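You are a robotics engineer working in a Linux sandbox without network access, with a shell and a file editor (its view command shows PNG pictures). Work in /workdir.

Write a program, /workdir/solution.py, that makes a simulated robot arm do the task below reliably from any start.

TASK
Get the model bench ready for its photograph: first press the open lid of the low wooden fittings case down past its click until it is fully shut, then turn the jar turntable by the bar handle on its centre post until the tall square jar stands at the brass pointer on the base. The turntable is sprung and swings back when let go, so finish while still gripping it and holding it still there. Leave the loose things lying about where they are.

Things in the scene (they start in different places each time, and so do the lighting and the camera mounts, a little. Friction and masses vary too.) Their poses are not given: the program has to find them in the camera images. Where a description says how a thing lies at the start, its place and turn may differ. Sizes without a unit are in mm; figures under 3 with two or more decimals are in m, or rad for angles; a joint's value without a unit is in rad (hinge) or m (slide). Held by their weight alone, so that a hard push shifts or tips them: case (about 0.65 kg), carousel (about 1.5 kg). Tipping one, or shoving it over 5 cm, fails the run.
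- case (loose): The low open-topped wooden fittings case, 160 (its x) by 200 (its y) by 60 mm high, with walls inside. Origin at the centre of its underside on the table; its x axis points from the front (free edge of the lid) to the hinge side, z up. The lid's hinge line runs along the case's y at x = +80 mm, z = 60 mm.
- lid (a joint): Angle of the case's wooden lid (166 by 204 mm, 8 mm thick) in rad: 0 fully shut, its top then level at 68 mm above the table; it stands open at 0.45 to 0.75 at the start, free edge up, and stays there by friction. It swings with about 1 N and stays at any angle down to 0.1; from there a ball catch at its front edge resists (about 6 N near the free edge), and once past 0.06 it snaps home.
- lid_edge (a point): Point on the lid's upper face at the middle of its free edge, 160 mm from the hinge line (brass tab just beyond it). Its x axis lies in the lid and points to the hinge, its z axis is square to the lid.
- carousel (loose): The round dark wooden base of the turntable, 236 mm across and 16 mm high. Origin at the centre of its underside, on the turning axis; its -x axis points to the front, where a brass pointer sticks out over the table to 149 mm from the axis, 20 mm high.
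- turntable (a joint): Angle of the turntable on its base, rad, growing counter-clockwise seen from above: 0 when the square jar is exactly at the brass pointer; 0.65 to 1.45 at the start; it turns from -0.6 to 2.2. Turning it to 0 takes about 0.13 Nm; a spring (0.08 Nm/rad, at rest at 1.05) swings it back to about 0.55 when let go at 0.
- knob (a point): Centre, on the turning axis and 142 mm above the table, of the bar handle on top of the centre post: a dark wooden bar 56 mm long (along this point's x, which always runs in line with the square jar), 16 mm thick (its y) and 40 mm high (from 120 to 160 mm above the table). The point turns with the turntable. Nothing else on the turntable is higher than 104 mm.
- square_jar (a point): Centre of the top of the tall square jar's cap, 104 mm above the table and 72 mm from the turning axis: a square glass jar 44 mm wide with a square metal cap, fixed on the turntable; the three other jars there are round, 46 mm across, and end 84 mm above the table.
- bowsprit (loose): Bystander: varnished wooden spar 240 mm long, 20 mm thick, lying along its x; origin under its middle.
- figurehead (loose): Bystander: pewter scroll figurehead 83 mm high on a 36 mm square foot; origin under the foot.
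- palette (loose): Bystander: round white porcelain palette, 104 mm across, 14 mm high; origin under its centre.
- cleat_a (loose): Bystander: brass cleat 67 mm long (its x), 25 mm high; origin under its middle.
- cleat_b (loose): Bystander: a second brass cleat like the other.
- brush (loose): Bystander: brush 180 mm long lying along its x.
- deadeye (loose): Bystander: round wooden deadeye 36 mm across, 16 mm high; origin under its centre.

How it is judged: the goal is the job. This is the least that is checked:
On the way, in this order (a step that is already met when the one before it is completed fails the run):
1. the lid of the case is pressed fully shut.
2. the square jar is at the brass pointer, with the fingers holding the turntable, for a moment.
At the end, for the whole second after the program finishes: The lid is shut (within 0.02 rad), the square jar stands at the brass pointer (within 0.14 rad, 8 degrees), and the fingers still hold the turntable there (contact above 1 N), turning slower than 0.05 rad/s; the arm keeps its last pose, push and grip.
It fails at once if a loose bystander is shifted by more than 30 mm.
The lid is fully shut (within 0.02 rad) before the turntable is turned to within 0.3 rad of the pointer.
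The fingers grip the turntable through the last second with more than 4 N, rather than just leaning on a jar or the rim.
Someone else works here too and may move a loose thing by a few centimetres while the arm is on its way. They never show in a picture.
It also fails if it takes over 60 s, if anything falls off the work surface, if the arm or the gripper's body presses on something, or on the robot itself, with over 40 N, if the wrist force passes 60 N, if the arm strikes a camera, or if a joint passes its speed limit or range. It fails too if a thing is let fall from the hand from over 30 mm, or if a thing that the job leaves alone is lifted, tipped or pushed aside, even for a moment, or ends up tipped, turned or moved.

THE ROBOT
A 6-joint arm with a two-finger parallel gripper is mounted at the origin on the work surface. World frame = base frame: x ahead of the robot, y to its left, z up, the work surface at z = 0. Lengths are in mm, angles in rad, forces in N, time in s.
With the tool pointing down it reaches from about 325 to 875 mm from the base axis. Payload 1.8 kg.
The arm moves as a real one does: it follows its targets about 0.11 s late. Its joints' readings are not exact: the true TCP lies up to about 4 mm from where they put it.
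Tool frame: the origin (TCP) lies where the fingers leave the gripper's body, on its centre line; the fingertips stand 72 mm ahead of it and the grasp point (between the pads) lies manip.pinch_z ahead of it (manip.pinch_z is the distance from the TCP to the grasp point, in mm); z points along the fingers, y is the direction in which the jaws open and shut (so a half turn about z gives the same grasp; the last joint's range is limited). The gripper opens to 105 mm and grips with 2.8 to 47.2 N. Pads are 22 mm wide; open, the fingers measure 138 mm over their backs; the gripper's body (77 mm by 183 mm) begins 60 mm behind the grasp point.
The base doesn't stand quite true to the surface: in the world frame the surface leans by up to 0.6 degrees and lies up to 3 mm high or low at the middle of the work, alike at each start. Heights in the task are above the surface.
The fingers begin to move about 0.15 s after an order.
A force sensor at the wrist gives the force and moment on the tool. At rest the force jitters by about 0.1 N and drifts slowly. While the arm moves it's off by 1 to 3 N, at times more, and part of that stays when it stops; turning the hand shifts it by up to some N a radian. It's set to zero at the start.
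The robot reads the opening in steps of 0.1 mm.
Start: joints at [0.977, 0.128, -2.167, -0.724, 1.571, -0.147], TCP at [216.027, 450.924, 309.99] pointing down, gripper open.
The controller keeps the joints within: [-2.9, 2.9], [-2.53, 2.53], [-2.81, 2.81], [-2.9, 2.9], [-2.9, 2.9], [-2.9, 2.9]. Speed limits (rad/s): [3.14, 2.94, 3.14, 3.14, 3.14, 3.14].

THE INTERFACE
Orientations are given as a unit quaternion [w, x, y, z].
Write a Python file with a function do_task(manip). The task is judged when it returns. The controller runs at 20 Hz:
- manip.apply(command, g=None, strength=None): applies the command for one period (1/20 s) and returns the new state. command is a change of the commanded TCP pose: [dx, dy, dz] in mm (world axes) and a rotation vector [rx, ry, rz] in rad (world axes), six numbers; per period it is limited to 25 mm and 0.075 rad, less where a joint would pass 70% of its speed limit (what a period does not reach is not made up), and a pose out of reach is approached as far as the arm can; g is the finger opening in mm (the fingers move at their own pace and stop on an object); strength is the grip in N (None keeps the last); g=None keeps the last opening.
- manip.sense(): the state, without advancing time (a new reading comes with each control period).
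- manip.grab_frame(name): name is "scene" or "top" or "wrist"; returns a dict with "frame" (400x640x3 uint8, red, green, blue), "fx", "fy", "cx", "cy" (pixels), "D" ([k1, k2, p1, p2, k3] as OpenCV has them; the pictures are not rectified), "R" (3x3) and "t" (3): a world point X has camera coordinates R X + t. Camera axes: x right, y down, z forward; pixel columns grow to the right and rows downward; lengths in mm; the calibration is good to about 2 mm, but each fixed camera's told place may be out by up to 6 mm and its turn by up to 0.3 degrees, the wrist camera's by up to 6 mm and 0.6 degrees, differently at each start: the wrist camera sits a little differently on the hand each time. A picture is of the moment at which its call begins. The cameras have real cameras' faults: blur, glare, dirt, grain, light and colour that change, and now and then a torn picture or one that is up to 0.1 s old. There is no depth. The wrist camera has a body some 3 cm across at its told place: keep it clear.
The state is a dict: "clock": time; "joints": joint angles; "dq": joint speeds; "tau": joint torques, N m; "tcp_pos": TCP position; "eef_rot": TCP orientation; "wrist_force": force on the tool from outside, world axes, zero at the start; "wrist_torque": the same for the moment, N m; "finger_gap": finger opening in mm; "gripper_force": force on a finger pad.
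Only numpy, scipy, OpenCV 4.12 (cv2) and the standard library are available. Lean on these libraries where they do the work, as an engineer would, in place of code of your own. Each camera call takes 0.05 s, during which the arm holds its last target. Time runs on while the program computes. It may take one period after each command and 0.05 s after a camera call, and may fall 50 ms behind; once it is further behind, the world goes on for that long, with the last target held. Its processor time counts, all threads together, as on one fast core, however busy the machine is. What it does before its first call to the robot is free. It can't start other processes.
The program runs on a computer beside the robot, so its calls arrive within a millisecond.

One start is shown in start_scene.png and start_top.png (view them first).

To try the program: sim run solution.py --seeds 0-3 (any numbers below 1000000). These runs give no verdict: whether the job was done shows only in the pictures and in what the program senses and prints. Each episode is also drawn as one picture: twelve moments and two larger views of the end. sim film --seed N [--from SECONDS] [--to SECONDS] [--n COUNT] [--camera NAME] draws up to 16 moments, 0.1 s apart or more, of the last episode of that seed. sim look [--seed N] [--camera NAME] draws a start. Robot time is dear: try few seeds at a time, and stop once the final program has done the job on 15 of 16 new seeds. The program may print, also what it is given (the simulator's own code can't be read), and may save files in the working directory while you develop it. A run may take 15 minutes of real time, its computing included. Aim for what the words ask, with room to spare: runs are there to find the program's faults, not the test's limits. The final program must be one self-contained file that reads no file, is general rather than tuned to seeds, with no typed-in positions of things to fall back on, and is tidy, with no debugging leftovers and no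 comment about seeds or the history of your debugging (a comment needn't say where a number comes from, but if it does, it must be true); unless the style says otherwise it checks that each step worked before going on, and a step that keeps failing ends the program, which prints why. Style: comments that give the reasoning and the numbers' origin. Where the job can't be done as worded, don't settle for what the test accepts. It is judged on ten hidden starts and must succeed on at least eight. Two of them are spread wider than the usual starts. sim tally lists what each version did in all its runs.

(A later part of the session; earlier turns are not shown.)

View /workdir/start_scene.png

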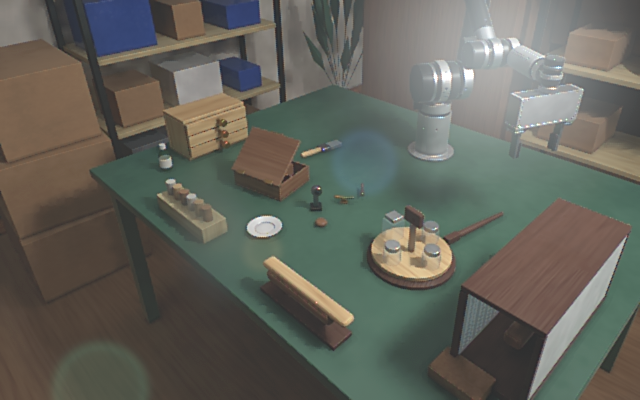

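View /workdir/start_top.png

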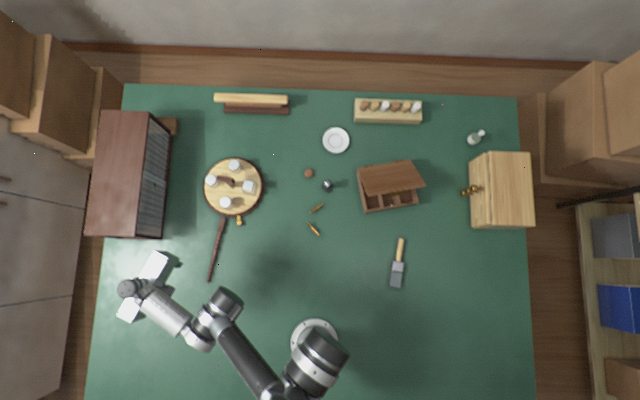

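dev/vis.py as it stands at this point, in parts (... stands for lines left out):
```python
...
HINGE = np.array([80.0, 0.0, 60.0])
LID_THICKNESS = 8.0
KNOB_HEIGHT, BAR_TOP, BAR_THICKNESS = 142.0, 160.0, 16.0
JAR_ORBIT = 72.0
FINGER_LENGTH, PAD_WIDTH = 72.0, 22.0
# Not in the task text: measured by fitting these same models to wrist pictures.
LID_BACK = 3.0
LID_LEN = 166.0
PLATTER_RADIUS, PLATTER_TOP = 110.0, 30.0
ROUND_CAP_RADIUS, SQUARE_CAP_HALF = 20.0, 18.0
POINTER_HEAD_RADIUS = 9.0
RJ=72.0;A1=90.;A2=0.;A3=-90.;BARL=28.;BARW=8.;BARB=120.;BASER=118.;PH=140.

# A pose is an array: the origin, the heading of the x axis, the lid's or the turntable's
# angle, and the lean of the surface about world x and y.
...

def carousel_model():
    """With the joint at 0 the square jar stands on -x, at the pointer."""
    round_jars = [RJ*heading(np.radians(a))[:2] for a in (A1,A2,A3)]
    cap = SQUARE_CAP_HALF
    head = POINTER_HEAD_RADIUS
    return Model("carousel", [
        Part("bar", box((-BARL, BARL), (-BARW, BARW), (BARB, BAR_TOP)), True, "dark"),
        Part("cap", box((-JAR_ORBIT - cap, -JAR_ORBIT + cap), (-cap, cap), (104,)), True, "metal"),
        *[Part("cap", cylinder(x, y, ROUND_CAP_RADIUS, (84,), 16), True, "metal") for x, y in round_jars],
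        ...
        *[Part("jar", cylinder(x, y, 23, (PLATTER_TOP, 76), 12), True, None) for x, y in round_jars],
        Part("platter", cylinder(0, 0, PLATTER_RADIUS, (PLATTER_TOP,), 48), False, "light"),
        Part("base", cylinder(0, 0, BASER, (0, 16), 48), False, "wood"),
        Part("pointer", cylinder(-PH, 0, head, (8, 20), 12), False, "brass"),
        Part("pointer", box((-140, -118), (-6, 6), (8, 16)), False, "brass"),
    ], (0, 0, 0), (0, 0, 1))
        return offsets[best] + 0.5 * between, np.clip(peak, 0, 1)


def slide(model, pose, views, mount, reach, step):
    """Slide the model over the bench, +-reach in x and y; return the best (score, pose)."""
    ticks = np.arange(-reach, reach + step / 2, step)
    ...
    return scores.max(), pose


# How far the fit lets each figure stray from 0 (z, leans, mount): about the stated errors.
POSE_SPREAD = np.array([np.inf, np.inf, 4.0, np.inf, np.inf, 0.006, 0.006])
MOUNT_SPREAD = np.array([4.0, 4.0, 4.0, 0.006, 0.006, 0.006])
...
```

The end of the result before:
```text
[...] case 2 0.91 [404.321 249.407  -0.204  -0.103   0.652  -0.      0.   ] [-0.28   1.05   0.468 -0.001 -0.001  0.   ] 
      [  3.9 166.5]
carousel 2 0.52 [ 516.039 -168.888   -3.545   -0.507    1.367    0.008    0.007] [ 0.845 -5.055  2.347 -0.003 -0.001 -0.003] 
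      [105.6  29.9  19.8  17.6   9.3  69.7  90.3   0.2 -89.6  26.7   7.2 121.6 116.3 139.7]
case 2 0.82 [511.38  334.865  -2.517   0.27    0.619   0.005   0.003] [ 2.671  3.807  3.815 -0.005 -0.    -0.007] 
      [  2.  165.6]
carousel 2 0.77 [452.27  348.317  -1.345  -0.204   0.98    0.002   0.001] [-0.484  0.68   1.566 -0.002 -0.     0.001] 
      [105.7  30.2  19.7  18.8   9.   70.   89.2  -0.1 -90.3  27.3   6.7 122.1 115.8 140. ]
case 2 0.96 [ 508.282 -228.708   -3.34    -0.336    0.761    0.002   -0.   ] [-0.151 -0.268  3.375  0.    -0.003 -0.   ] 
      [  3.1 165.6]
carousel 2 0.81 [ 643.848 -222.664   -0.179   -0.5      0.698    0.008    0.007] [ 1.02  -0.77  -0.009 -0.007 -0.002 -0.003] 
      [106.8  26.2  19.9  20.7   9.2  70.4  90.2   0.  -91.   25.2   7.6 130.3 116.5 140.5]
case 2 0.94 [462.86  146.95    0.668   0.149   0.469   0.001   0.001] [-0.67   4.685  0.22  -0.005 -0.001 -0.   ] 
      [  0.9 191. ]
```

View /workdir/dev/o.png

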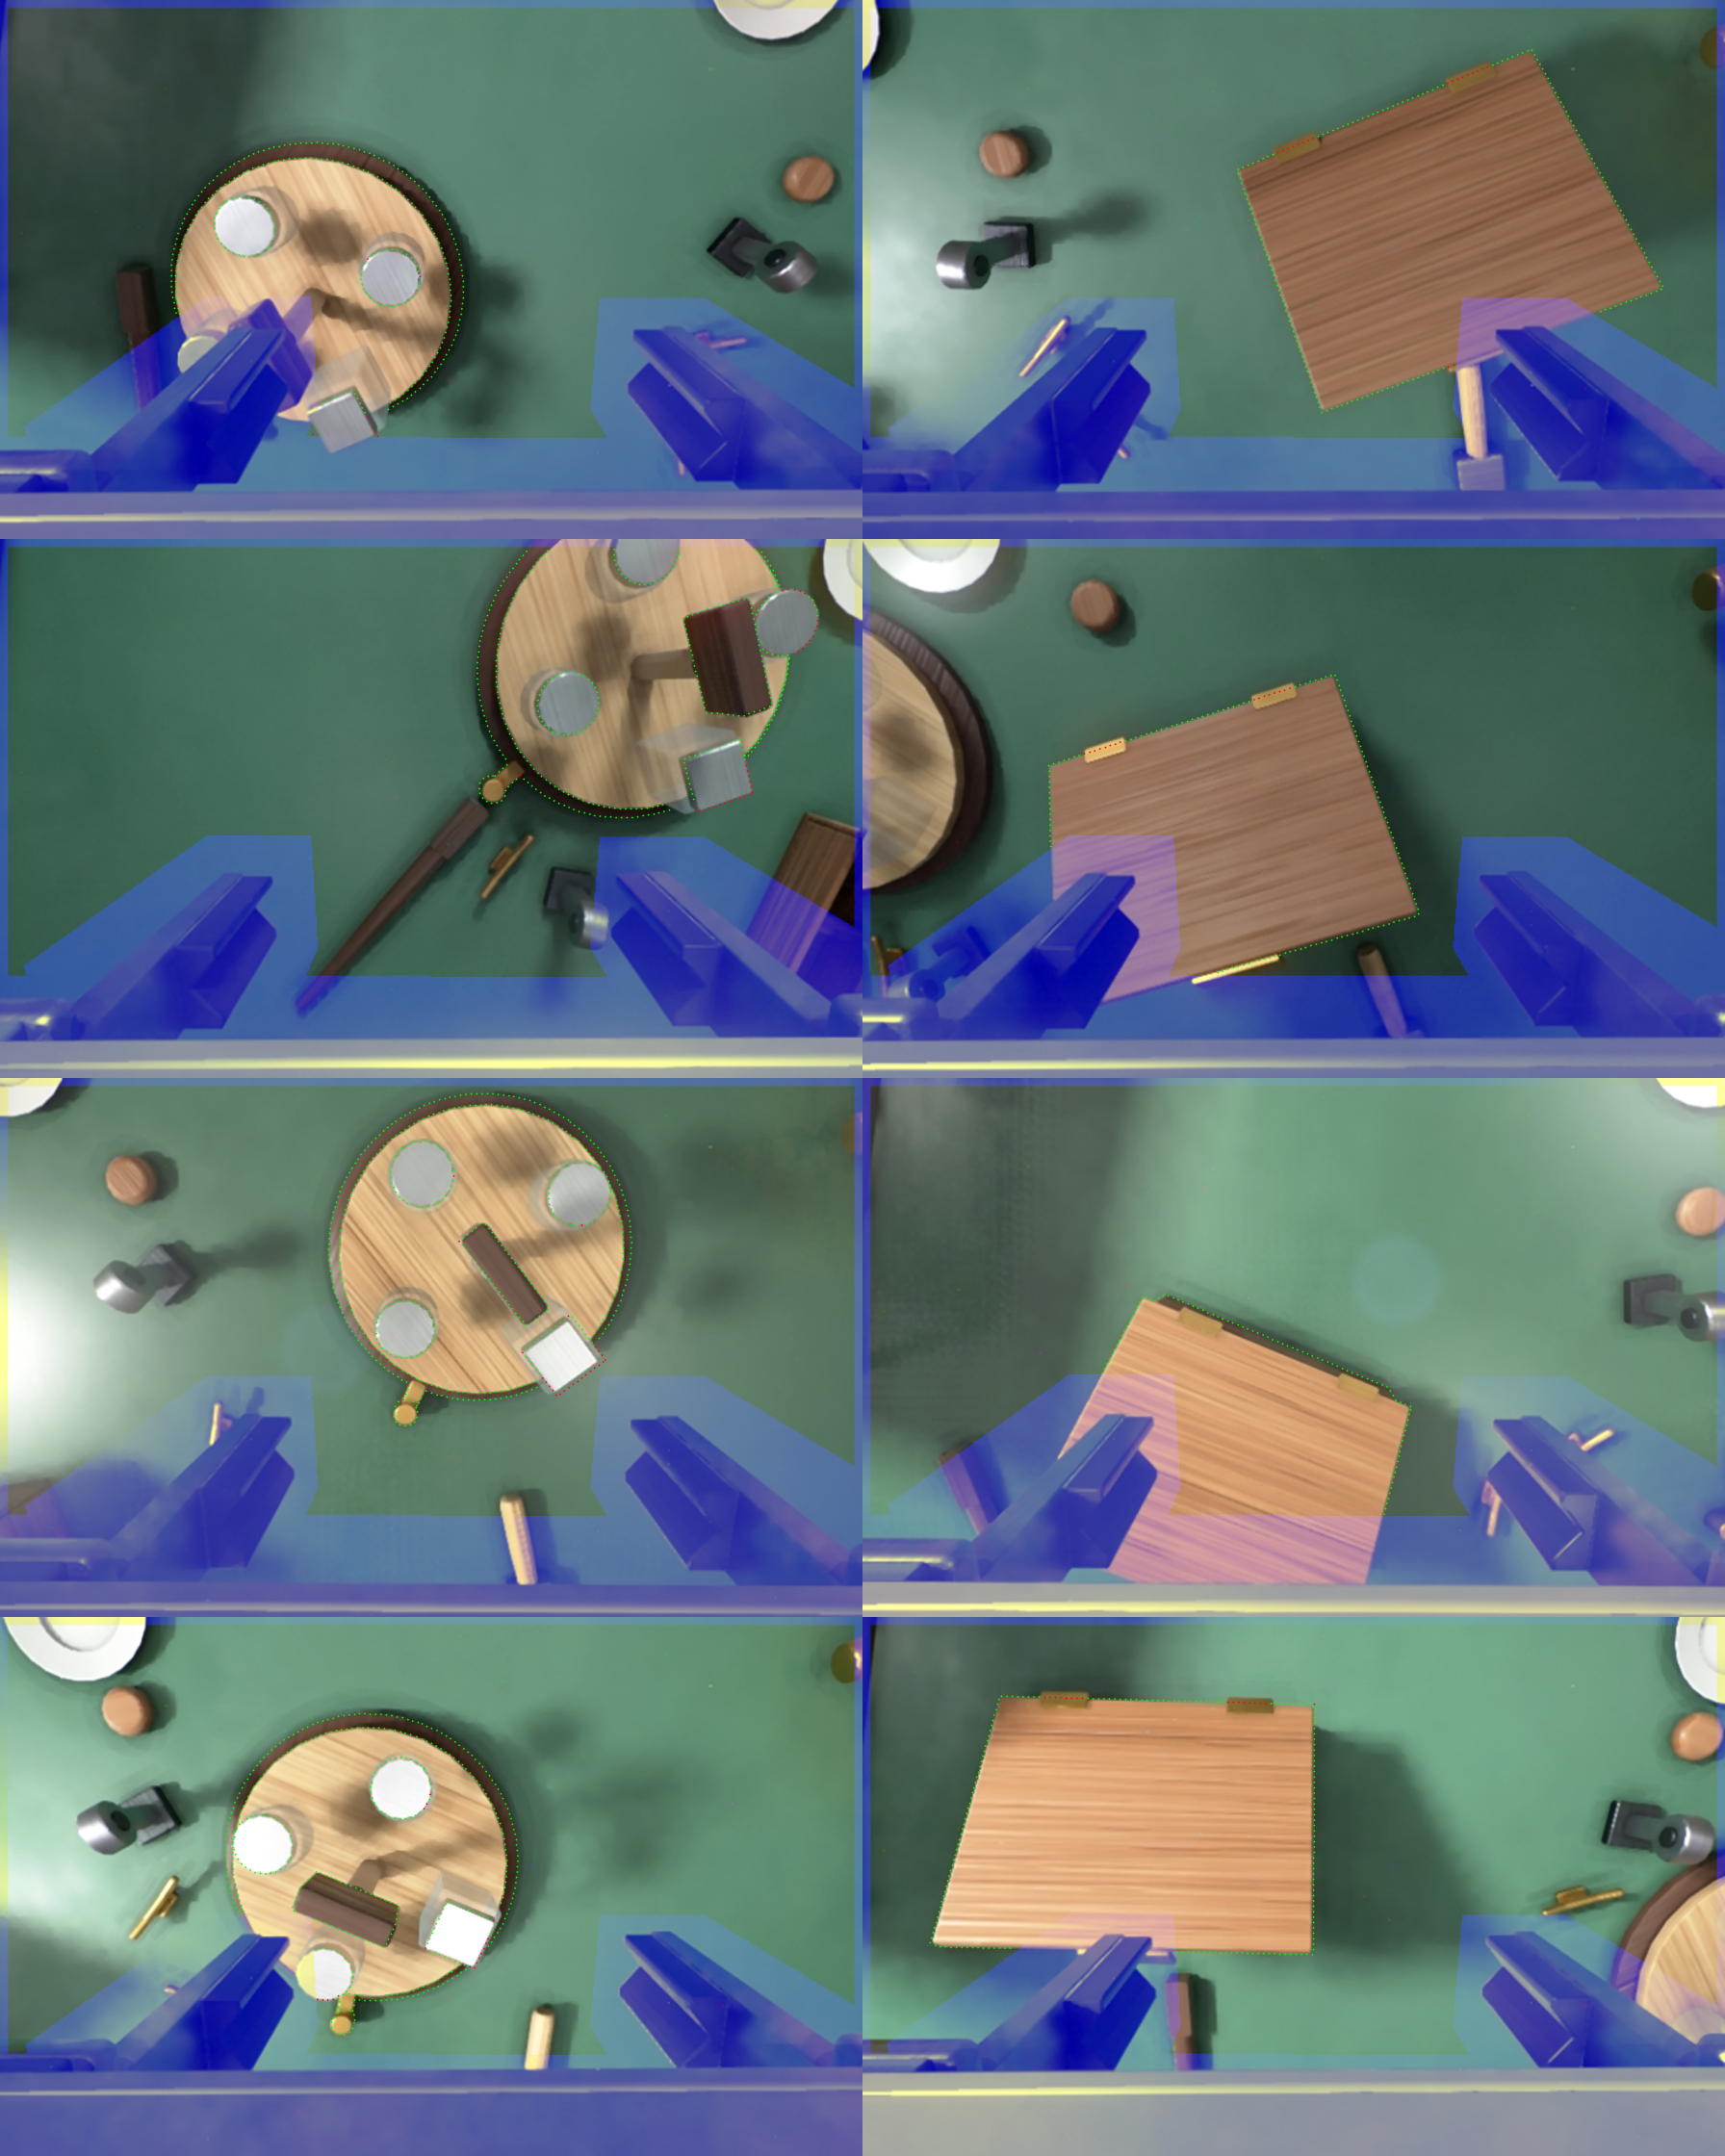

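```bash
cd /workdir; python3 - <<'E'
s=open('dev/vis.py').read()
s=s[:s.index("# How far the fit lets")]
s=s.replace("""LID_BACK = 3.0
LID_LEN = 166.0
PLATTER_RADIUS, PLATTER_TOP = 110.0, 30.0
ROUND_CAP_RADIUS, SQUARE_CAP_HALF = 20.0, 18.0
POINTER_HEAD_RADIUS = 9.0
RJ=72.0;A1=90.;A2=0.;A3=-90.;BARL=28.;BARW=8.;BARB=120.;BASER=118.;PH=140.
""","""LID_OVERHANG = 3.0  # behind the hinge line
PLATTER_RADIUS, PLATTER_TOP = 106.0, 30.0
ROUND_JAR_ORBIT, ROUND_CAP_RADIUS, SQUARE_CAP_HALF = 70.0, 20.0, 18.0
POINTER_HEAD_RADIUS = 9.0
""").replace("LID_BACK","LID_OVERHANG").replace("LID_LEN","166").replace("JAR_ORBIT = 72.0","JAR_ORBIT = 72.0")
s=s.replace("[RJ*heading(np.radians(a))[:2] for a in (A1,A2,A3)]","ROUND_JAR_ORBIT * np.array([(0, 1), (1, 0), (0, -1)])")
s=s.replace("box((-BARL, BARL), (-BARW, BARW), (BARB, BAR_TOP))","box((-28, 28), (-8, 8), (120, BAR_TOP))").replace("BASER","118").replace("cylinder(-PH,","cylinder(head - 149,")
s+='''# How far the fit lets each figure stray from 0 (z, leans, mount): about 60 % of the stated limits.
POSE_SPREAD = np.array([np.inf, np.inf, 4.0, np.inf, np.inf, 0.006, 0.006])
MOUNT_SPREAD = np.array([4.0, 4.0, 4.0, 0.006, 0.006, 0.006])
FIGURE_SCALE = np.r_[1, 1, 1, [0.005] * 4, 1, 1, 1, [0.005] * 3]  # 0.005 rad is 1 mm at 200 mm
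TOLD_MOUNT = np.zeros(6)
FLAT = [X, Y, YAW, JOINT]
EVERYTHING = list(range(13))


def fit(model, pose, views, mount, free, reaches=(8, 5, 3, 2)):
    """Pull the outlines onto the pictures' edges; returns the new pose and mount.

    `free` picks the figures to vary out of the 7 of the pose and the 6 of the mount.
    `reaches`: how many pixels away an edge is sought, round by round.
    """
    figures = np.r_[pose, mount]
    spread = np.r_[POSE_SPREAD, MOUNT_SPREAD][free]
    for reach in reaches:
        outlines = [Outline(model, figures[:7], view, figures[7:]) for view in views]
        matches = [(outline, *outline.nearest_edges(reach)) for outline in outlines if len(outline.pixels)]
        if not matches:
            break

        def misfit(change):
            trial = figures.copy()
            trial[free] += change * FIGURE_SCALE[free]
            corners = model.world_corners(trial[:7])
            gaps = np.concatenate([
                strength * (np.sum((o.follow(corners, trial[7:]) - o.pixels) * o.normal, axis=1) - offset)
                for o, offset, strength in matches])
            # Wrong matches count less. Neighbouring points err alike, so each counts as good
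            # to 2 pixels only. The faint pull towards no change holds what the views leave open.
            gaps /= (1 + (4 * gaps / reach) ** 2) ** 0.25
            return np.r_[gaps / 2, trial[free] / spread, 0.02 * change]

        figures[free] += least_squares(misfit, np.zeros(len(free)), method="lm", ftol=1e-3).x * FIGURE_SCALE[free]
    return figures[:7], figures[7:]


def agreement(model, pose, view, mount, part=None):
    """The share of the visible outline (of one part, if named) that has an edge within 3 pixels."""
    outline = Outline(model, pose, view, mount, 3.0)
    chosen = outline.part == part if part else np.ones(len(outline.part), bool)
    if chosen.sum() < 8:
        return 0.0
    offset, strength = outline.nearest_edges(6)
    return float(np.mean(((np.abs(offset) < 3) & (strength > 0.35))[chosen]))


# ---------------------------------------------------------------- finding the things
class StepFailed(Exception):
    """A step did not do what it should; the message says what was seen or felt."""


def check(condition, complaint):
    if not condition:
        raise StepFailed(complaint)


def wooden_spots(top):
    """Middles of the broad wooden things that the top camera sees within the arm's reach."""
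    cell = 5.0
    xs, ys = np.meshgrid(np.arange(100, 950, cell), np.arange(-750, 750, cell), indexing="ij")
    red_green = top.sample(top.project(np.dstack([xs, ys, np.full_like(xs, 40.0)])))[..., 1]
    # Most of that area is bare bench, so the median is the bench's colour in today's light.
    wood = (red_green > np.median(red_green) + 0.2).astype(np.float32)
    cover = cv2.GaussianBlur(wood, (0, 0), 55 / cell)
    peaks = (cover == cv2.dilate(cover, np.ones((15, 15)))) & (cover > 0.45)
    peaks &= (np.hypot(xs, ys) > 300) & (np.hypot(xs, ys) < 900)
    return np.c_[xs[peaks], ys[peaks]]


def trial_pose(spot, turn, joint):
    """A thing at `spot` whose front is turned by `turn` from facing the robot."""
    return np.array([*spot, 0, np.arctan2(spot[1], spot[0]) + turn, joint, 0, 0])


def best_of(trials):
    return max(trials, key=lambda trial: trial[0])


def best_turn(poses, view, mount, parts):
    """Of these carousel poses, the one in which the named parts sit best on edges."""
    def score(pose):
        outline = Outline(CAROUSEL, pose, view, mount, 4.0 if view.on_wrist else 2.0)
        if not len(outline.pixels):
            return 0.0
        response = np.clip(outline.response(outline.pixels[:, None], 3.0 if view.on_wrist else 1.5), 0, 1)
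        # The 5 stops a part that is nearly hidden from winning on a few lucky points.
        return sum(response[outline.part == part].sum() / (np.sum(outline.part == part) + 5) for part in parts)
    return max(poses, key=score)


def find_turns(pose, view, mount):
    """With the axis known, find where the pointer points and then the turntable's angle."""
    poses = [trial_pose(pose[:2], turn, 1.05) for turn in np.arange(-1.5, 1.5, 0.03)]
    pose = best_turn(poses, view, mount, ["pointer"])
    # The four jars repeat every quarter turn, but the bar and the square cap do not.
    poses = [np.r_[pose[:JOINT], joint, 0, 0] for joint in np.arange(0.2, 2.0, 0.04)]
    return best_turn(poses, view, mount, ["cap", "bar"])


def find_things(arm):
    """Rough poses (good to 1-2 cm) of the case and the carousel, from the fixed cameras."""
    top, scene = arm.look("top"), arm.look("scene")
    spots = wooden_spots(top)
    check(len(spots), "the top camera shows no wooden thing within reach")
    _, carousel = best_of([slide(CAROUSEL, trial_pose(spot, 0, 1.05), top, None, 48, 4) for spot in spots])
    carousel, _ = fit(CAROUSEL, find_turns(carousel, top, None), [top], TOLD_MOUNT, FLAT, (3, 2))
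    check(agreement(CAROUSEL, carousel, top, None) > 0.6, "nothing in the top view looks like the turntable")

    def try_case(pose):
        # The two cameras' errors can add up to 2 cm, so each gets to shift the model itself.
        score, pose = slide(CASE, pose, top, None, 48, 6)
        return score + slide(CASE, pose, scene, None, 24, 6)[0], pose

    trials = [try_case(trial_pose(spot, turn, joint))
              for spot in spots if np.linalg.norm(spot - carousel[:2]) > 118
              for turn in np.linspace(-1.5, 1.5, 21) for joint in (0.45, 0.6, 0.75)]
    check(trials, "the top camera shows no wooden thing besides the turntable")
    case, _ = fit(CASE, best_of(trials)[1], [top], TOLD_MOUNT, [X, Y, YAW], (4, 3, 2))
    check(agreement(CASE, case, top, None) > 0.5, "nothing in the top view looks like the case")
    return case, carousel


def refind(model, pose, view, mount, free=FLAT, turns=(0,), joints=(0,)):
    """Find a thing in a wrist view, up to 7 cm and the given turns from where it was thought to be."""
    _, pose = best_of([slide(model, pose + np.r_[0, 0, 0, turn, joint, 0, 0], view, mount, 70, 5)
                       for turn in turns for joint in joints])
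    return fit(model, pose, [view], mount, free, (12, 8, 5, 3))[0]


def distance(pose, other):
    return np.linalg.norm(pose[:2] - other[:2])


# ---------------------------------------------------------------- the arm
PERIOD = 0.05
OPEN = 105.0
TRAVEL_HEIGHT = 340.0  # TCP; the fingertips then pass 9 cm over the open lid (18 cm at most)


class Arm:
    """Keeps the commanded pose. The hand always points down; its yaw is that of its x axis."""

    def __init__(self, manip):
        self.manip = manip
        self.state = manip.sense()
        self.position = np.array(self.state["tcp_pos"])
        self.rotation = tool_rotation(self.state)
        self.yaw = self.measured_yaw()

    def measured_yaw(self):
        x_axis = tool_rotation(self.state).apply([1, 0, 0])
        return np.arctan2(x_axis[1], x_axis[0])

    def step(self, position, yaw, **fingers):
        rotation = Rotation.from_euler("xz", [np.pi, yaw])
        command = np.r_[position - self.position, (rotation * self.rotation.inv()).as_rotvec()]
        self.state = self.manip.apply(command, **fingers)
        self.position, self.rotation, self.yaw = np.array(position, float), rotation, yaw

    def wait(self, seconds, **fingers):
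        for _ in range(round(seconds / PERIOD)):
            self.step(self.position, self.yaw, **fingers)

    def move(self, position, yaw=None, speed=330.0, turn_speed=1.2, force_limit=None, **fingers):
        """Go in a straight line, easing in and out, and stop short if the force changes too much.

        The default peak speeds are 2/3 and 4/5 of the controller's limits, so no step is cut.
        """
        start, start_yaw, rest = self.position, self.yaw, self.force()
        yaw = start_yaw if yaw is None else yaw
        seconds = np.pi / 2 * max(np.linalg.norm(position - start) / speed, abs(yaw - start_yaw) / turn_speed, 0.2)
        steps = int(np.ceil(seconds / PERIOD))
        for share in (1 - np.cos(np.pi * np.arange(1, steps + 1) / steps)) / 2:
            self.step(start + share * (position - start), start_yaw + share * (yaw - start_yaw), **fingers)
            push = np.linalg.norm(self.force() - rest)
            check(force_limit is None or push < force_limit, f"the hand met {push:.0f} N on its way")

    def settle(self):
        """Wait until the arm is still, then a little more, as a picture may be 0.1 s old."""
        self.wait(0.2)
        for _ in range(20):
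            if np.abs(self.state["dq"]).max() < 0.01:
                break
            self.wait(PERIOD)
        self.wait(0.1)

    def trim(self, position):
        """The joints stop a mm or two off their targets; take that out."""
        self.settle()
        self.move(self.position + position - self.state["tcp_pos"])
        self.settle()

    def rise(self):
        self.move(np.r_[self.position[:2], max(self.position[2], TRAVEL_HEIGHT)], speed=250.0)

    def force(self):
        return np.array(self.state["wrist_force"])

    def look(self, camera="wrist"):
        if camera == "wrist":
            self.settle()
        shots = [self.manip.grab_frame(camera) for _ in range(3)]
        self.state = self.manip.sense()
        return View(shots, self.state if camera == "wrist" else None)


# ---------------------------------------------------------------- the lid
PRESS_RADIUS = 135.0  # from the hinge: near the free edge, yet 28 mm in from it and inside the case's footprint
PRESS_FORCE = 18.0  # the catch takes about 7 N here and the sensor may be 3 N off; far below the 60 N limit


def press_position(case, angle):
    """The TCP position at which the shut fingertips touch the lid when it stands at `angle`."""
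    pose = case.copy()
    pose[JOINT] = angle
    contact = CASE.place(pose, HINGE + (-PRESS_RADIUS, 0, LID_THICKNESS), True)
    # On the sloping lid it is the fingertips' front edge that touches.
    return contact + heading(case[YAW]) * PAD_WIDTH / 2 + (0, 0, FINGER_LENGTH)


def view_case(arm, case):
    """Look at the whole case from above, with the camera on its hinge side, and update its pose."""
    arm.move(np.r_[(case[:3] - 25 * heading(case[YAW]))[:2], TRAVEL_HEIGHT], case[YAW], g=0.0, strength=20.0)
    view = arm.look()
    case[:] = refind(CASE, case, view, TOLD_MOUNT, turns=(-0.24, -0.12, 0, 0.12, 0.24), joints=(-0.15, 0, 0.15))
    seen = agreement(CASE, case, view, TOLD_MOUNT)
    check(seen > 0.55, f"only {seen:.0%} of the case's outline shows in the wrist view")


def shut_lid(arm, case):
    """Press the lid down along its own arc, so that the fingers do not drag the case."""
    arm.rise()
    view_case(arm, case)
    angle = case[JOINT] + 0.2  # 27 mm clear of the lid: twice what the estimate may be out by
    arm.move(press_position(case, angle), case[YAW], speed=200.0, force_limit=10.0)
    near = refind(CASE, case, arm.look(), TOLD_MOUNT, [X, Y, YAW])
    shift = distance(near, case)
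    case[:] = near
    check(shift < 12, f"the case was moved by {shift:.0f} mm")

    rest = arm.force()
    push = 0.0
    # Run on to 16 mm below the shut lid, more than all the height errors together.
    while push < PRESS_FORCE and angle > -0.12:
        # Slow down well before the catch (0.1 rad), as the arm runs on for 0.11 s after a stop.
        angle -= np.interp(angle, (0.1, 0.3), (12.0, 70.0)) * PERIOD / PRESS_RADIUS
        arm.step(press_position(case, angle), case[YAW])
        push = (arm.force() - rest)[2]
    height = arm.state["tcp_pos"][2] - press_position(case, 0.0)[2]
    arm.rise()
    check(push >= PRESS_FORCE, "the fingers went past the shut lid's height without meeting it")
    # Resting on the catch, the lid would be 13 mm higher here than when shut.
    check(height < 10, f"the lid stopped the fingers {height:.0f} mm above its shut height")
    case[JOINT] = 0.0
    view_case(arm, case)
    check(case[JOINT] < 0.1, f"the lid still looks open by {case[JOINT]:.2f} rad")


# ---------------------------------------------------------------- the turntable
HOVER_HEIGHT = BAR_TOP + 25 + FINGER_LENGTH  # TCP; fingertips 25 mm over the bar
GRIP_FORCE = 30.0  # across 22 mm pads this holds some 0.6 Nm; turning takes 0.13 Nm


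def over_axis(carousel, height):
    return CAROUSEL.place(carousel, (0, 0, KNOB_HEIGHT), False) + (0, 0, height - KNOB_HEIGHT)


def grasp_yaw(carousel):
    """The hand's yaw with its x along the bar, half a turn round if the last joint needs it."""
    yaw = carousel[YAW] + carousel[JOINT]
    # The last joint is near 0 when the hand's x points away from the base; it ends at 2.9 rad.
    return yaw - np.pi if yaw - np.arctan2(carousel[Y], carousel[X]) > 2.5 else yaw


def survey_carousel(arm, carousel):
    """Update the carousel's pose to about a mm and return the wrist camera's true mount.

    The told mount may be 6 mm out. Turning about an axis that far off would drag the base,
    and other things may lie a few mm from it. The mount's error turns with the hand while
    the carousel stays put, so views at several yaws tell the two apart.
    """
    # From up here the pointer shows between the open fingers.
    arm.move(over_axis(carousel, TRAVEL_HEIGHT) - 25 * heading(carousel[YAW]), carousel[YAW], g=OPEN)
    views = [arm.look()]
    pose = refind(CAROUSEL, carousel, views[0], TOLD_MOUNT, [X, Y])
    pose, _ = fit(CAROUSEL, find_turns(pose, views[0], TOLD_MOUNT), views, TOLD_MOUNT, FLAT)
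    seen = agreement(CAROUSEL, pose, views[0], TOLD_MOUNT)
    check(seen > 0.45, f"only {seen:.0%} of the turntable's outline shows in the wrist view")
    carousel[:] = pose
    seen = agreement(CAROUSEL, pose, views[0], TOLD_MOUNT, "pointer")
    check(seen > 0.5, f"only {seen:.0%} of the pointer's outline shows in the wrist view")

    centres = [pose[:2]]
    for back in (1.6, 0.8, 0.0):
        arm.move(over_axis(pose, HOVER_HEIGHT), grasp_yaw(pose) - back, speed=200.0, force_limit=10.0)
        views.append(arm.look())
        centres.append(refind(CAROUSEL, pose, views[-1], TOLD_MOUNT, [X, Y])[:2])
    carousel[:2] = centres[-1]
    # Each view shows the true centre plus the camera's sideways shift, turned with the hand.
    system = np.vstack([np.c_[np.eye(2), view.R.T[:2, :2]] for view in views])
    solved = np.linalg.lstsq(system, np.concatenate(centres), rcond=None)[0]
    scatter = np.abs(system @ solved - np.concatenate(centres)).max()
    check(scatter < 4, f"the turntable was moved: its views disagree by {scatter:.0f} mm")
    pose[:2] = solved[:2]
    carousel[:], mount = fit(CAROUSEL, pose, views, np.r_[solved[2:], 0, 0, 0, 0], EVERYTHING)
    return mount


def grip_bar(arm, carousel, mount):
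    """Lower the open fingers round the bar, look once more, and close them."""
    position = over_axis(carousel, KNOB_HEIGHT + arm.manip.pinch_z)
    arm.move(position, grasp_yaw(carousel), speed=80.0, force_limit=8.0)
    near = refind(CAROUSEL, carousel, arm.look(), mount, [X, Y, JOINT])
    shift = distance(near, carousel)
    carousel[:2] = near[:2]
    check(shift < 4, f"the turntable was moved by {shift:.0f} mm")
    arm.trim(over_axis(carousel, KNOB_HEIGHT + arm.manip.pinch_z))
    # Close gently first: one pad alone cannot then push the base along.
    arm.wait(0.3, g=0.0, strength=5.0)
    for _ in range(60):
        gap = arm.state["finger_gap"]
        arm.wait(0.1)
        if gap - arm.state["finger_gap"] < 0.2:
            break
    arm.wait(0.5, strength=GRIP_FORCE)
    check_grip(arm)


def check_grip(arm):
    gap, force = arm.state["finger_gap"], arm.state["gripper_force"]
    check(abs(gap - BAR_THICKNESS) < 4 and force > GRIP_FORCE / 2,
          f"the fingers are not holding the bar: gap {gap:.1f} mm, {force:.0f} N")


def turn_turntable(arm, carousel):
    """Grip the bar, turn the square jar to the pointer, and keep holding it there."""
    if arm.state["finger_gap"] < OPEN - 5 and arm.position[2] < HOVER_HEIGHT:
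        arm.wait(1.5, g=OPEN)  # an earlier try left the fingers on the bar
    arm.rise()
    mount = survey_carousel(arm, carousel)
    grip_bar(arm, carousel, mount)
    for _ in range(3):
        arm.move(arm.position, arm.yaw - carousel[JOINT], turn_speed=0.7, force_limit=20.0)
        # The hand now hides the pointer, so its direction is the surveyed one. That holds
        # as long as the base has stayed in place.
        carousel[JOINT] = 0.0
        view = arm.look()
        held, _ = fit(CAROUSEL, carousel, [view], mount, [X, Y, JOINT], (16, 12, 8, 5, 3))
        shift = distance(held, carousel)
        carousel[:] = held
        check_grip(arm)
        check(shift < 6, f"the base slid by {shift:.0f} mm")
        check(agreement(CAROUSEL, held, view, mount, "cap") > 0.4, "the jars do not show where they should be")
        if abs(held[JOINT]) < 0.03:  # a fifth of the 0.14 rad allowed
            arm.wait(0.5)
            return
    raise StepFailed(f"the square jar stays {carousel[JOINT]:.2f} rad from the pointer")


# ---------------------------------------------------------------- the job
def attempt(arm, step, *things):
    """Run a step until it works: three tries, each starting from the poses the last one saw."""
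    for tries_left in (2, 1, 0):
        try:
            return step(arm, *things)
        except StepFailed as failure:
            if not tries_left or arm.state["clock"] > 42:
                raise StepFailed(f"{step.__name__}: {failure}") from None
            print(f"{step.__name__}: {failure}; trying again")


def do_task(manip):
    arm = Arm(manip)
    try:
        case, carousel = attempt(arm, find_things)
        attempt(arm, shut_lid, case)
        attempt(arm, turn_turntable, carousel)
    except StepFailed as failure:
        print(f"Gave up at {arm.state['clock']:.1f} s. {failure}")
        return
    print(f"Lid shut; square jar held {carousel[JOINT]:+.3f} rad from the pointer with {arm.state['gripper_force']:.0f} N.")
'''
a=s.index("def slide(");b=s.index("# How far the fit lets")
s=s[:a]+'''def slide(model, pose, view, mount, reach, step):
    """Slide the model over the bench, +-reach in x and y; return the best (score, pose)."""
    outline = Outline(model, pose, view, mount, 8.0 if view.on_wrist else 4.0)
    if not len(outline.pixels):
        return 0.0, pose
    ticks = np.arange(-reach, reach + step / 2, step)
    shifts = np.stack(np.meshgrid(ticks, ticks), -1).reshape(-1, 2)
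    # Over a few cm each outline point moves almost linearly with the shift.
    corners = model.world_corners(pose)
    per_mm = np.stack([outline.follow(corners + axis, mount) - outline.pixels for axis in np.eye(3)[:2]], 1)
    # Compare across a band as wide as the grid's step, so that no edge falls between two trials.
    half_width = max(1.5, 0.7 * step * np.abs(per_mm).max(axis=(1, 2)).mean())
    scores = np.clip(outline.response(outline.pixels[:, None] + shifts @ per_mm, half_width), 0, 1).mean(axis=0)
    return scores.max(), np.r_[pose[:2] + shifts[np.argmax(scores)], pose[2:]]


'''+s[b:]
open('solution.py','w').write(s)
E
cat > dev/suffix.py <<'E'

# ---- dev recorder
import pickle as _pk, os as _os, time as _tm
np.set_printoptions(precision=3,suppress=True,linewidth=170)
_LOG={'st':[],'views':[],'ev':[]}
_look=Arm.look;_View=View;_step=Arm.step;_do=do_task;_A=[]
class View(_View):
    def __init__(s,shots,state=None):
        _View.__init__(s,shots,state);s.k=len(_LOG['views']);_LOG['views'].append((shots,state))
def _st(s,*a,**k):
    _step(s,*a,**k);_LOG['st'].append((s.state,s.position,s.yaw))
Arm.step=_st
def _wrap(name):
    f=globals()[name]
    def g(*a,**k):
        r=f(*a,**k);t=_LOG['st'][-1][0]['clock'] if _LOG['st'] else 0
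        if name=='fit': _LOG['ev'].append((t,name,a[0].name,[v.k for v in a[2]],r[0].copy(),r[1].copy()))
        else: _LOG['ev'].append((t,name,a[0].name,a[2].k,a[4:],r))
        return r
    globals()[name]=g
_wrap('fit');_wrap('agreement')
def do_task(manip):
    try: _do(manip)
    finally:
        _LOG['end']={n:manip.grab_frame(n) for n in('top','scene')}
        j=_LOG['views'][0][0][0]['t']
        nm='/workdir/data/r%s_%06d.pkl'%(_TAG,int(abs(j[0])*1000));_pk.dump(_LOG,open(nm,'wb'));print(nm)
E
cat > dev/go.sh <<'E'
cd /workdir; (cat solution.py; echo "_TAG='$1'"; cat dev/suffix.py) > dev/rec.py; sim run dev/rec.py --seeds $2
E
bash dev/go.sh a 0-1
```

```text
seed 0: ran (26.91 s, 0.81 s of it while the program computed)
  peaks (forces smoothed over 0.04 s; joint_speed as a share of its limit): {'wrist_N': 26.06, 'joint_speed': 0.37}
  printed:
    Lid shut; square jar held -0.004 rad from the pointer with 30 N.
    /workdir/data/ra_011366.pkl
seed 1: ran (28.23 s, 0.78 s of it while the program computed)
  peaks (forces smoothed over 0.04 s; joint_speed as a share of its limit): {'wrist_N': 27.32, 'joint_speed': 0.37}
  printed:
    Lid shut; square jar held +0.002 rad from the pointer with 30 N.
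    /workdir/data/ra_011647.pkl
seed 0 drawn, picture: /workdir/pics/film_9_0.png
seed 1 drawn, picture: /workdir/pics/film_9_1.png
2 run
```

View /workdir/pics/film_9_0.png

```bash
cd /workdir; cat > dev/an.py <<'E'
import sys,pickle,glob
sys.path.insert(0,'.')
from solution import *
np.set_printoptions(precision=3,suppress=True,linewidth=170)
def draw(view,m,p,mount=None,k=1):
    im=view.frame[...,::-1].copy()
    o=Outline(m,p,view,mount,5)
    if len(o.pixels):
        off,st=o.nearest_edges(6)
        for q,a,b in zip(o.pixels,off,st):
            cv2.circle(im,tuple(np.round(q).astype(int)),1,(0,255,0) if abs(a)<3 and b>.35 else (0,0,255),-1)
    return im
def plot(L):
    S=[s for s,_,_ in L['st']];t=np.array([s['clock'] for s in S])
    rows=[('F',np.array([s['wrist_force'] for s in S]),(-15,30)),('M',np.array([s['wrist_torque'] for s in S]),(-1,1)),('err',np.array([s['tcp_pos']-p for s,p,_ in L['st']]),(-5,5)),('gap,gf,z/4',np.array([[s['finger_gap'],s['gripper_force'],s['tcp_pos'][2]/4] for s in S]),(0,110))]
    out=[]
    for n,Y_,(lo,hi) in rows:
        im=np.full((220,1920,3),255,np.uint8);f=lambda y:(219*(hi-y)/(hi-lo))
        for x in range(0,int(t[-1])+1): cv2.line(im,(int(x/t[-1]*1900),0),(int(x/t[-1]*1900),220),(225,)*3);cv2.putText(im,str(x),(int(x/t[-1]*1900),215),0,.4,(0,0,0))
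        cv2.line(im,(0,int(f(0))),(1920,int(f(0))),(150,)*3)
        for i,c in enumerate([(0,0,255),(0,160,0),(255,0,0)]): cv2.polylines(im,[np.c_[t/t[-1]*1900,f(Y_[:,i])].astype(np.int32)],0,c)
        cv2.putText(im,'%s %s..%s'%(n,lo,hi),(5,15),0,.5,(0,0,0));out.append(im)
    return np.vstack(out)
if __name__=='__main__':
    L=pickle.load(open(sys.argv[1],'rb'));V=[View(*v) for v in L['views']];last={}
    for e in L['ev']:
        print('%.1f'%e[0],*e[1:])
        if e[1]=='fit':
            for k in e[3]: last[k]=(CASE if e[2]=='case' else CAROUSEL,e[4],e[5])
    ims=[draw(V[k],*last[k]) for k in sorted(last) if V[k].on_wrist][-9:]
    while len(ims)%3: ims.append(0*ims[0])
    cv2.imwrite('dev/o.png',np.vstack([np.hstack(ims[i:i+3]) for i in range(0,len(ims),3)]+[plot(L)]))
E
python3 dev/an.py data/ra_011647.pkl;  python3 dev/an.py data/ra_011366.pkl
```

View /workdir/dev/o.png

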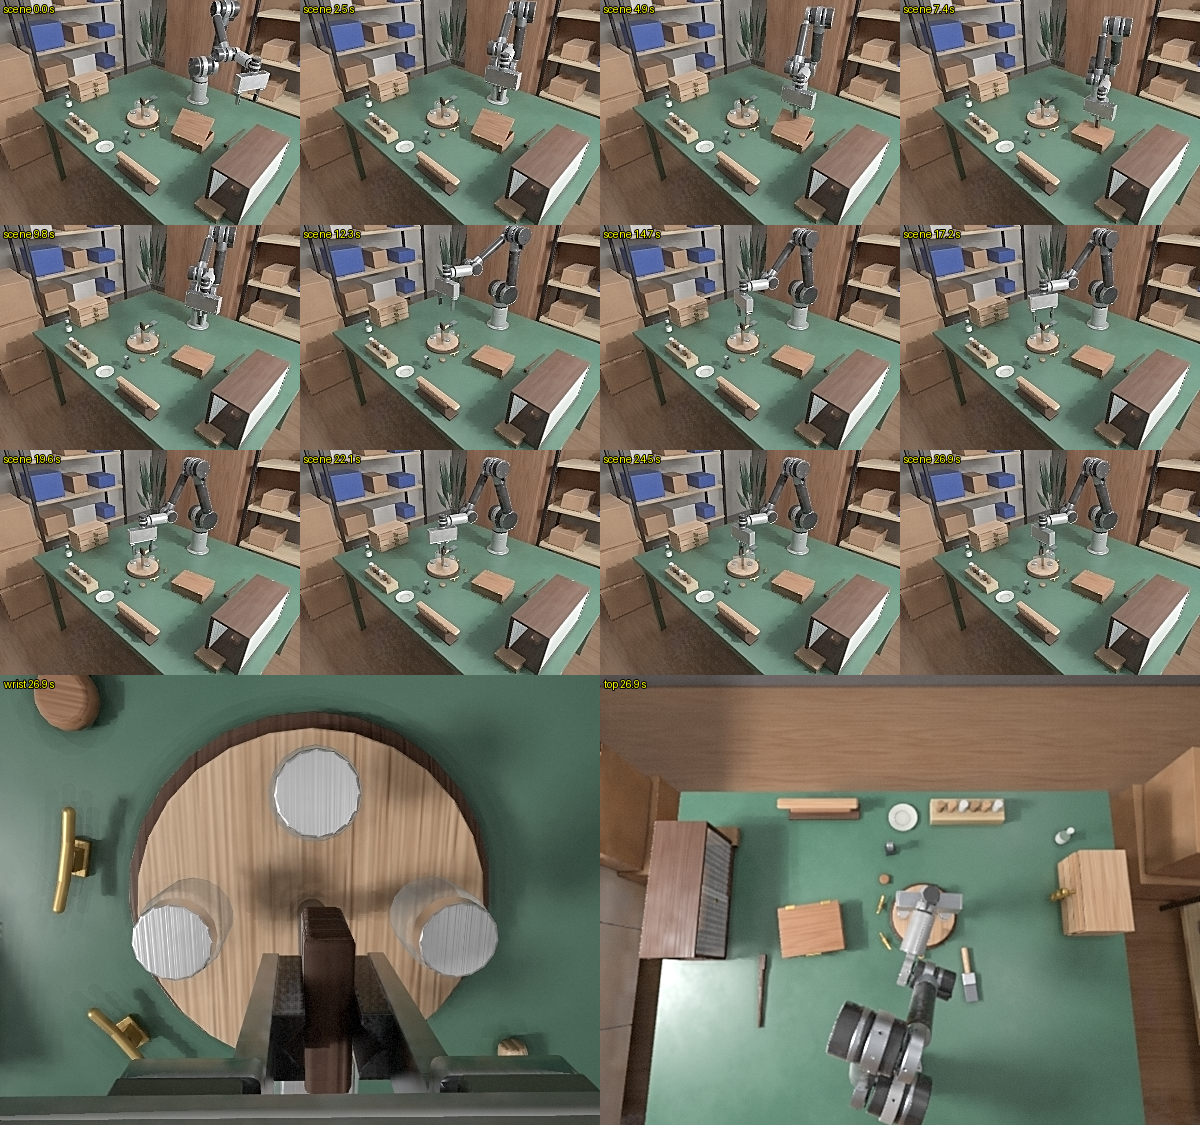

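```text
0.0 fit carousel [0] [635.961 121.312   0.     -0.554   1.201   0.      0.   ] [0. 0. 0. 0. 0. 0.]
0.0 agreement carousel 0 () 0.9732620320855615
0.0 fit case [0] [ 493.282 -161.142    0.      -0.005    0.75     0.       0.   ] [0. 0. 0. 0. 0. 0.]
0.0 agreement case 0 () 0.9868421052631579
4.4 fit case [2] [ 492.956 -165.202    0.       0.002    0.696    0.       0.   ] [0. 0. 0. 0. 0. 0.]
4.4 agreement case 2 () 0.9508771929824561
6.0 fit case [3] [ 491.834 -166.116    0.       0.002    0.696    0.       0.   ] [0. 0. 0. 0. 0. 0.]
11.8 fit case [4] [ 493.199 -165.54     0.       0.003   -0.011    0.       0.   ] [0. 0. 0. 0. 0. 0.]
11.8 agreement case 4 () 0.9043478260869565
14.3 fit carousel [5] [637.433 117.791   0.     -0.554   1.201   0.      0.   ] [0. 0. 0. 0. 0. 0.]
14.3 fit carousel [5] [637.343 117.875   0.     -0.54    1.2     0.      0.   ] [0. 0. 0. 0. 0. 0.]
14.3 agreement carousel 5 () 0.8234482758620689
14.3 agreement carousel 5 ('pointer',) 1.0
15.9 fit carousel [6] [639.703 116.939   0.     -0.54    1.2     0.      0.   ] [0. 0. 0. 0. 0. 0.]
17.5 fit carousel [7] [636.001 116.81    0.     -0.54    1.2     0.      0.   ] [0. 0. 0. 0. 0. 0.]
19.1 fit carousel [8] [633.744 113.838   0.     -0.54    1.2     0.      0.   ] [0. 0. 0. 0. 0. 0.]
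19.1 fit carousel [5, 6, 7, 8] [637.942 112.751  -2.167  -0.537   1.194   0.006   0.005] [-3.481  0.238  2.279 -0.007 -0.002 -0.001]
20.8 fit carousel [9] [637.929 112.365  -2.167  -0.537   1.198   0.006   0.005] [-3.481  0.238  2.279 -0.007 -0.002 -0.001]
26.2 fit carousel [10] [638.145 111.689  -2.167  -0.537   0.002   0.006   0.005] [-3.481  0.238  2.279 -0.007 -0.002 -0.001]
26.2 agreement carousel 10 ('cap',) 0.7162790697674418
0.0 fit carousel [0] [506.188 -95.808   0.     -0.065   1.304   0.      0.   ] [0. 0. 0. 0. 0. 0.]
0.0 agreement carousel 0 () 0.9794871794871794
0.0 fit case [0] [457.378 283.026   0.      0.138   0.75    0.      0.   ] [0. 0. 0. 0. 0. 0.]
0.0 agreement case 0 () 1.0
2.7 fit case [2] [444.325 278.657   0.      0.156   0.737   0.      0.   ] [0. 0. 0. 0. 0. 0.]
2.7 agreement case 2 () 0.9566929133858267
4.2 fit case [3] [444.294 277.823   0.      0.155   0.737   0.      0.   ] [0. 0. 0. 0. 0. 0.]
10.0 fit case [4] [445.2   279.773   0.      0.15    0.021   0.      0.   ] [0. 0. 0. 0. 0. 0.]
10.0 agreement case 4 () 0.8917748917748918
12.7 fit carousel [5] [496.32  -95.327   0.     -0.065   1.304   0.      0.   ] [0. 0. 0. 0. 0. 0.]
12.7 fit carousel [5] [496.253 -95.369   0.     -0.056   1.301   0.      0.   ] [0. 0. 0. 0. 0. 0.]
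12.7 agreement carousel 5 () 0.7170868347338936
12.7 agreement carousel 5 ('pointer',) 1.0
14.3 fit carousel [6] [496.226 -95.448   0.     -0.056   1.301   0.      0.   ] [0. 0. 0. 0. 0. 0.]
15.9 fit carousel [7] [497.361 -97.971   0.     -0.056   1.301   0.      0.   ] [0. 0. 0. 0. 0. 0.]
17.5 fit carousel [8] [499.728 -99.273   0.     -0.056   1.301   0.      0.   ] [0. 0. 0. 0. 0. 0.]
17.5 fit carousel [5, 6, 7, 8] [499.595 -95.262  -1.877  -0.052   1.297   0.008   0.006] [ 3.341  2.039  2.501 -0.003 -0.008 -0.003]
19.2 fit carousel [9] [499.753 -95.639  -1.877  -0.052   1.296   0.008   0.006] [ 3.341  2.039  2.501 -0.003 -0.008 -0.003]
24.9 fit carousel [10] [498.305 -95.693  -1.877  -0.052  -0.004   0.008   0.006] [ 3.341  2.039  2.501 -0.003 -0.008 -0.003]
24.9 agreement carousel 10 ('cap',) 0.5779816513761468
```

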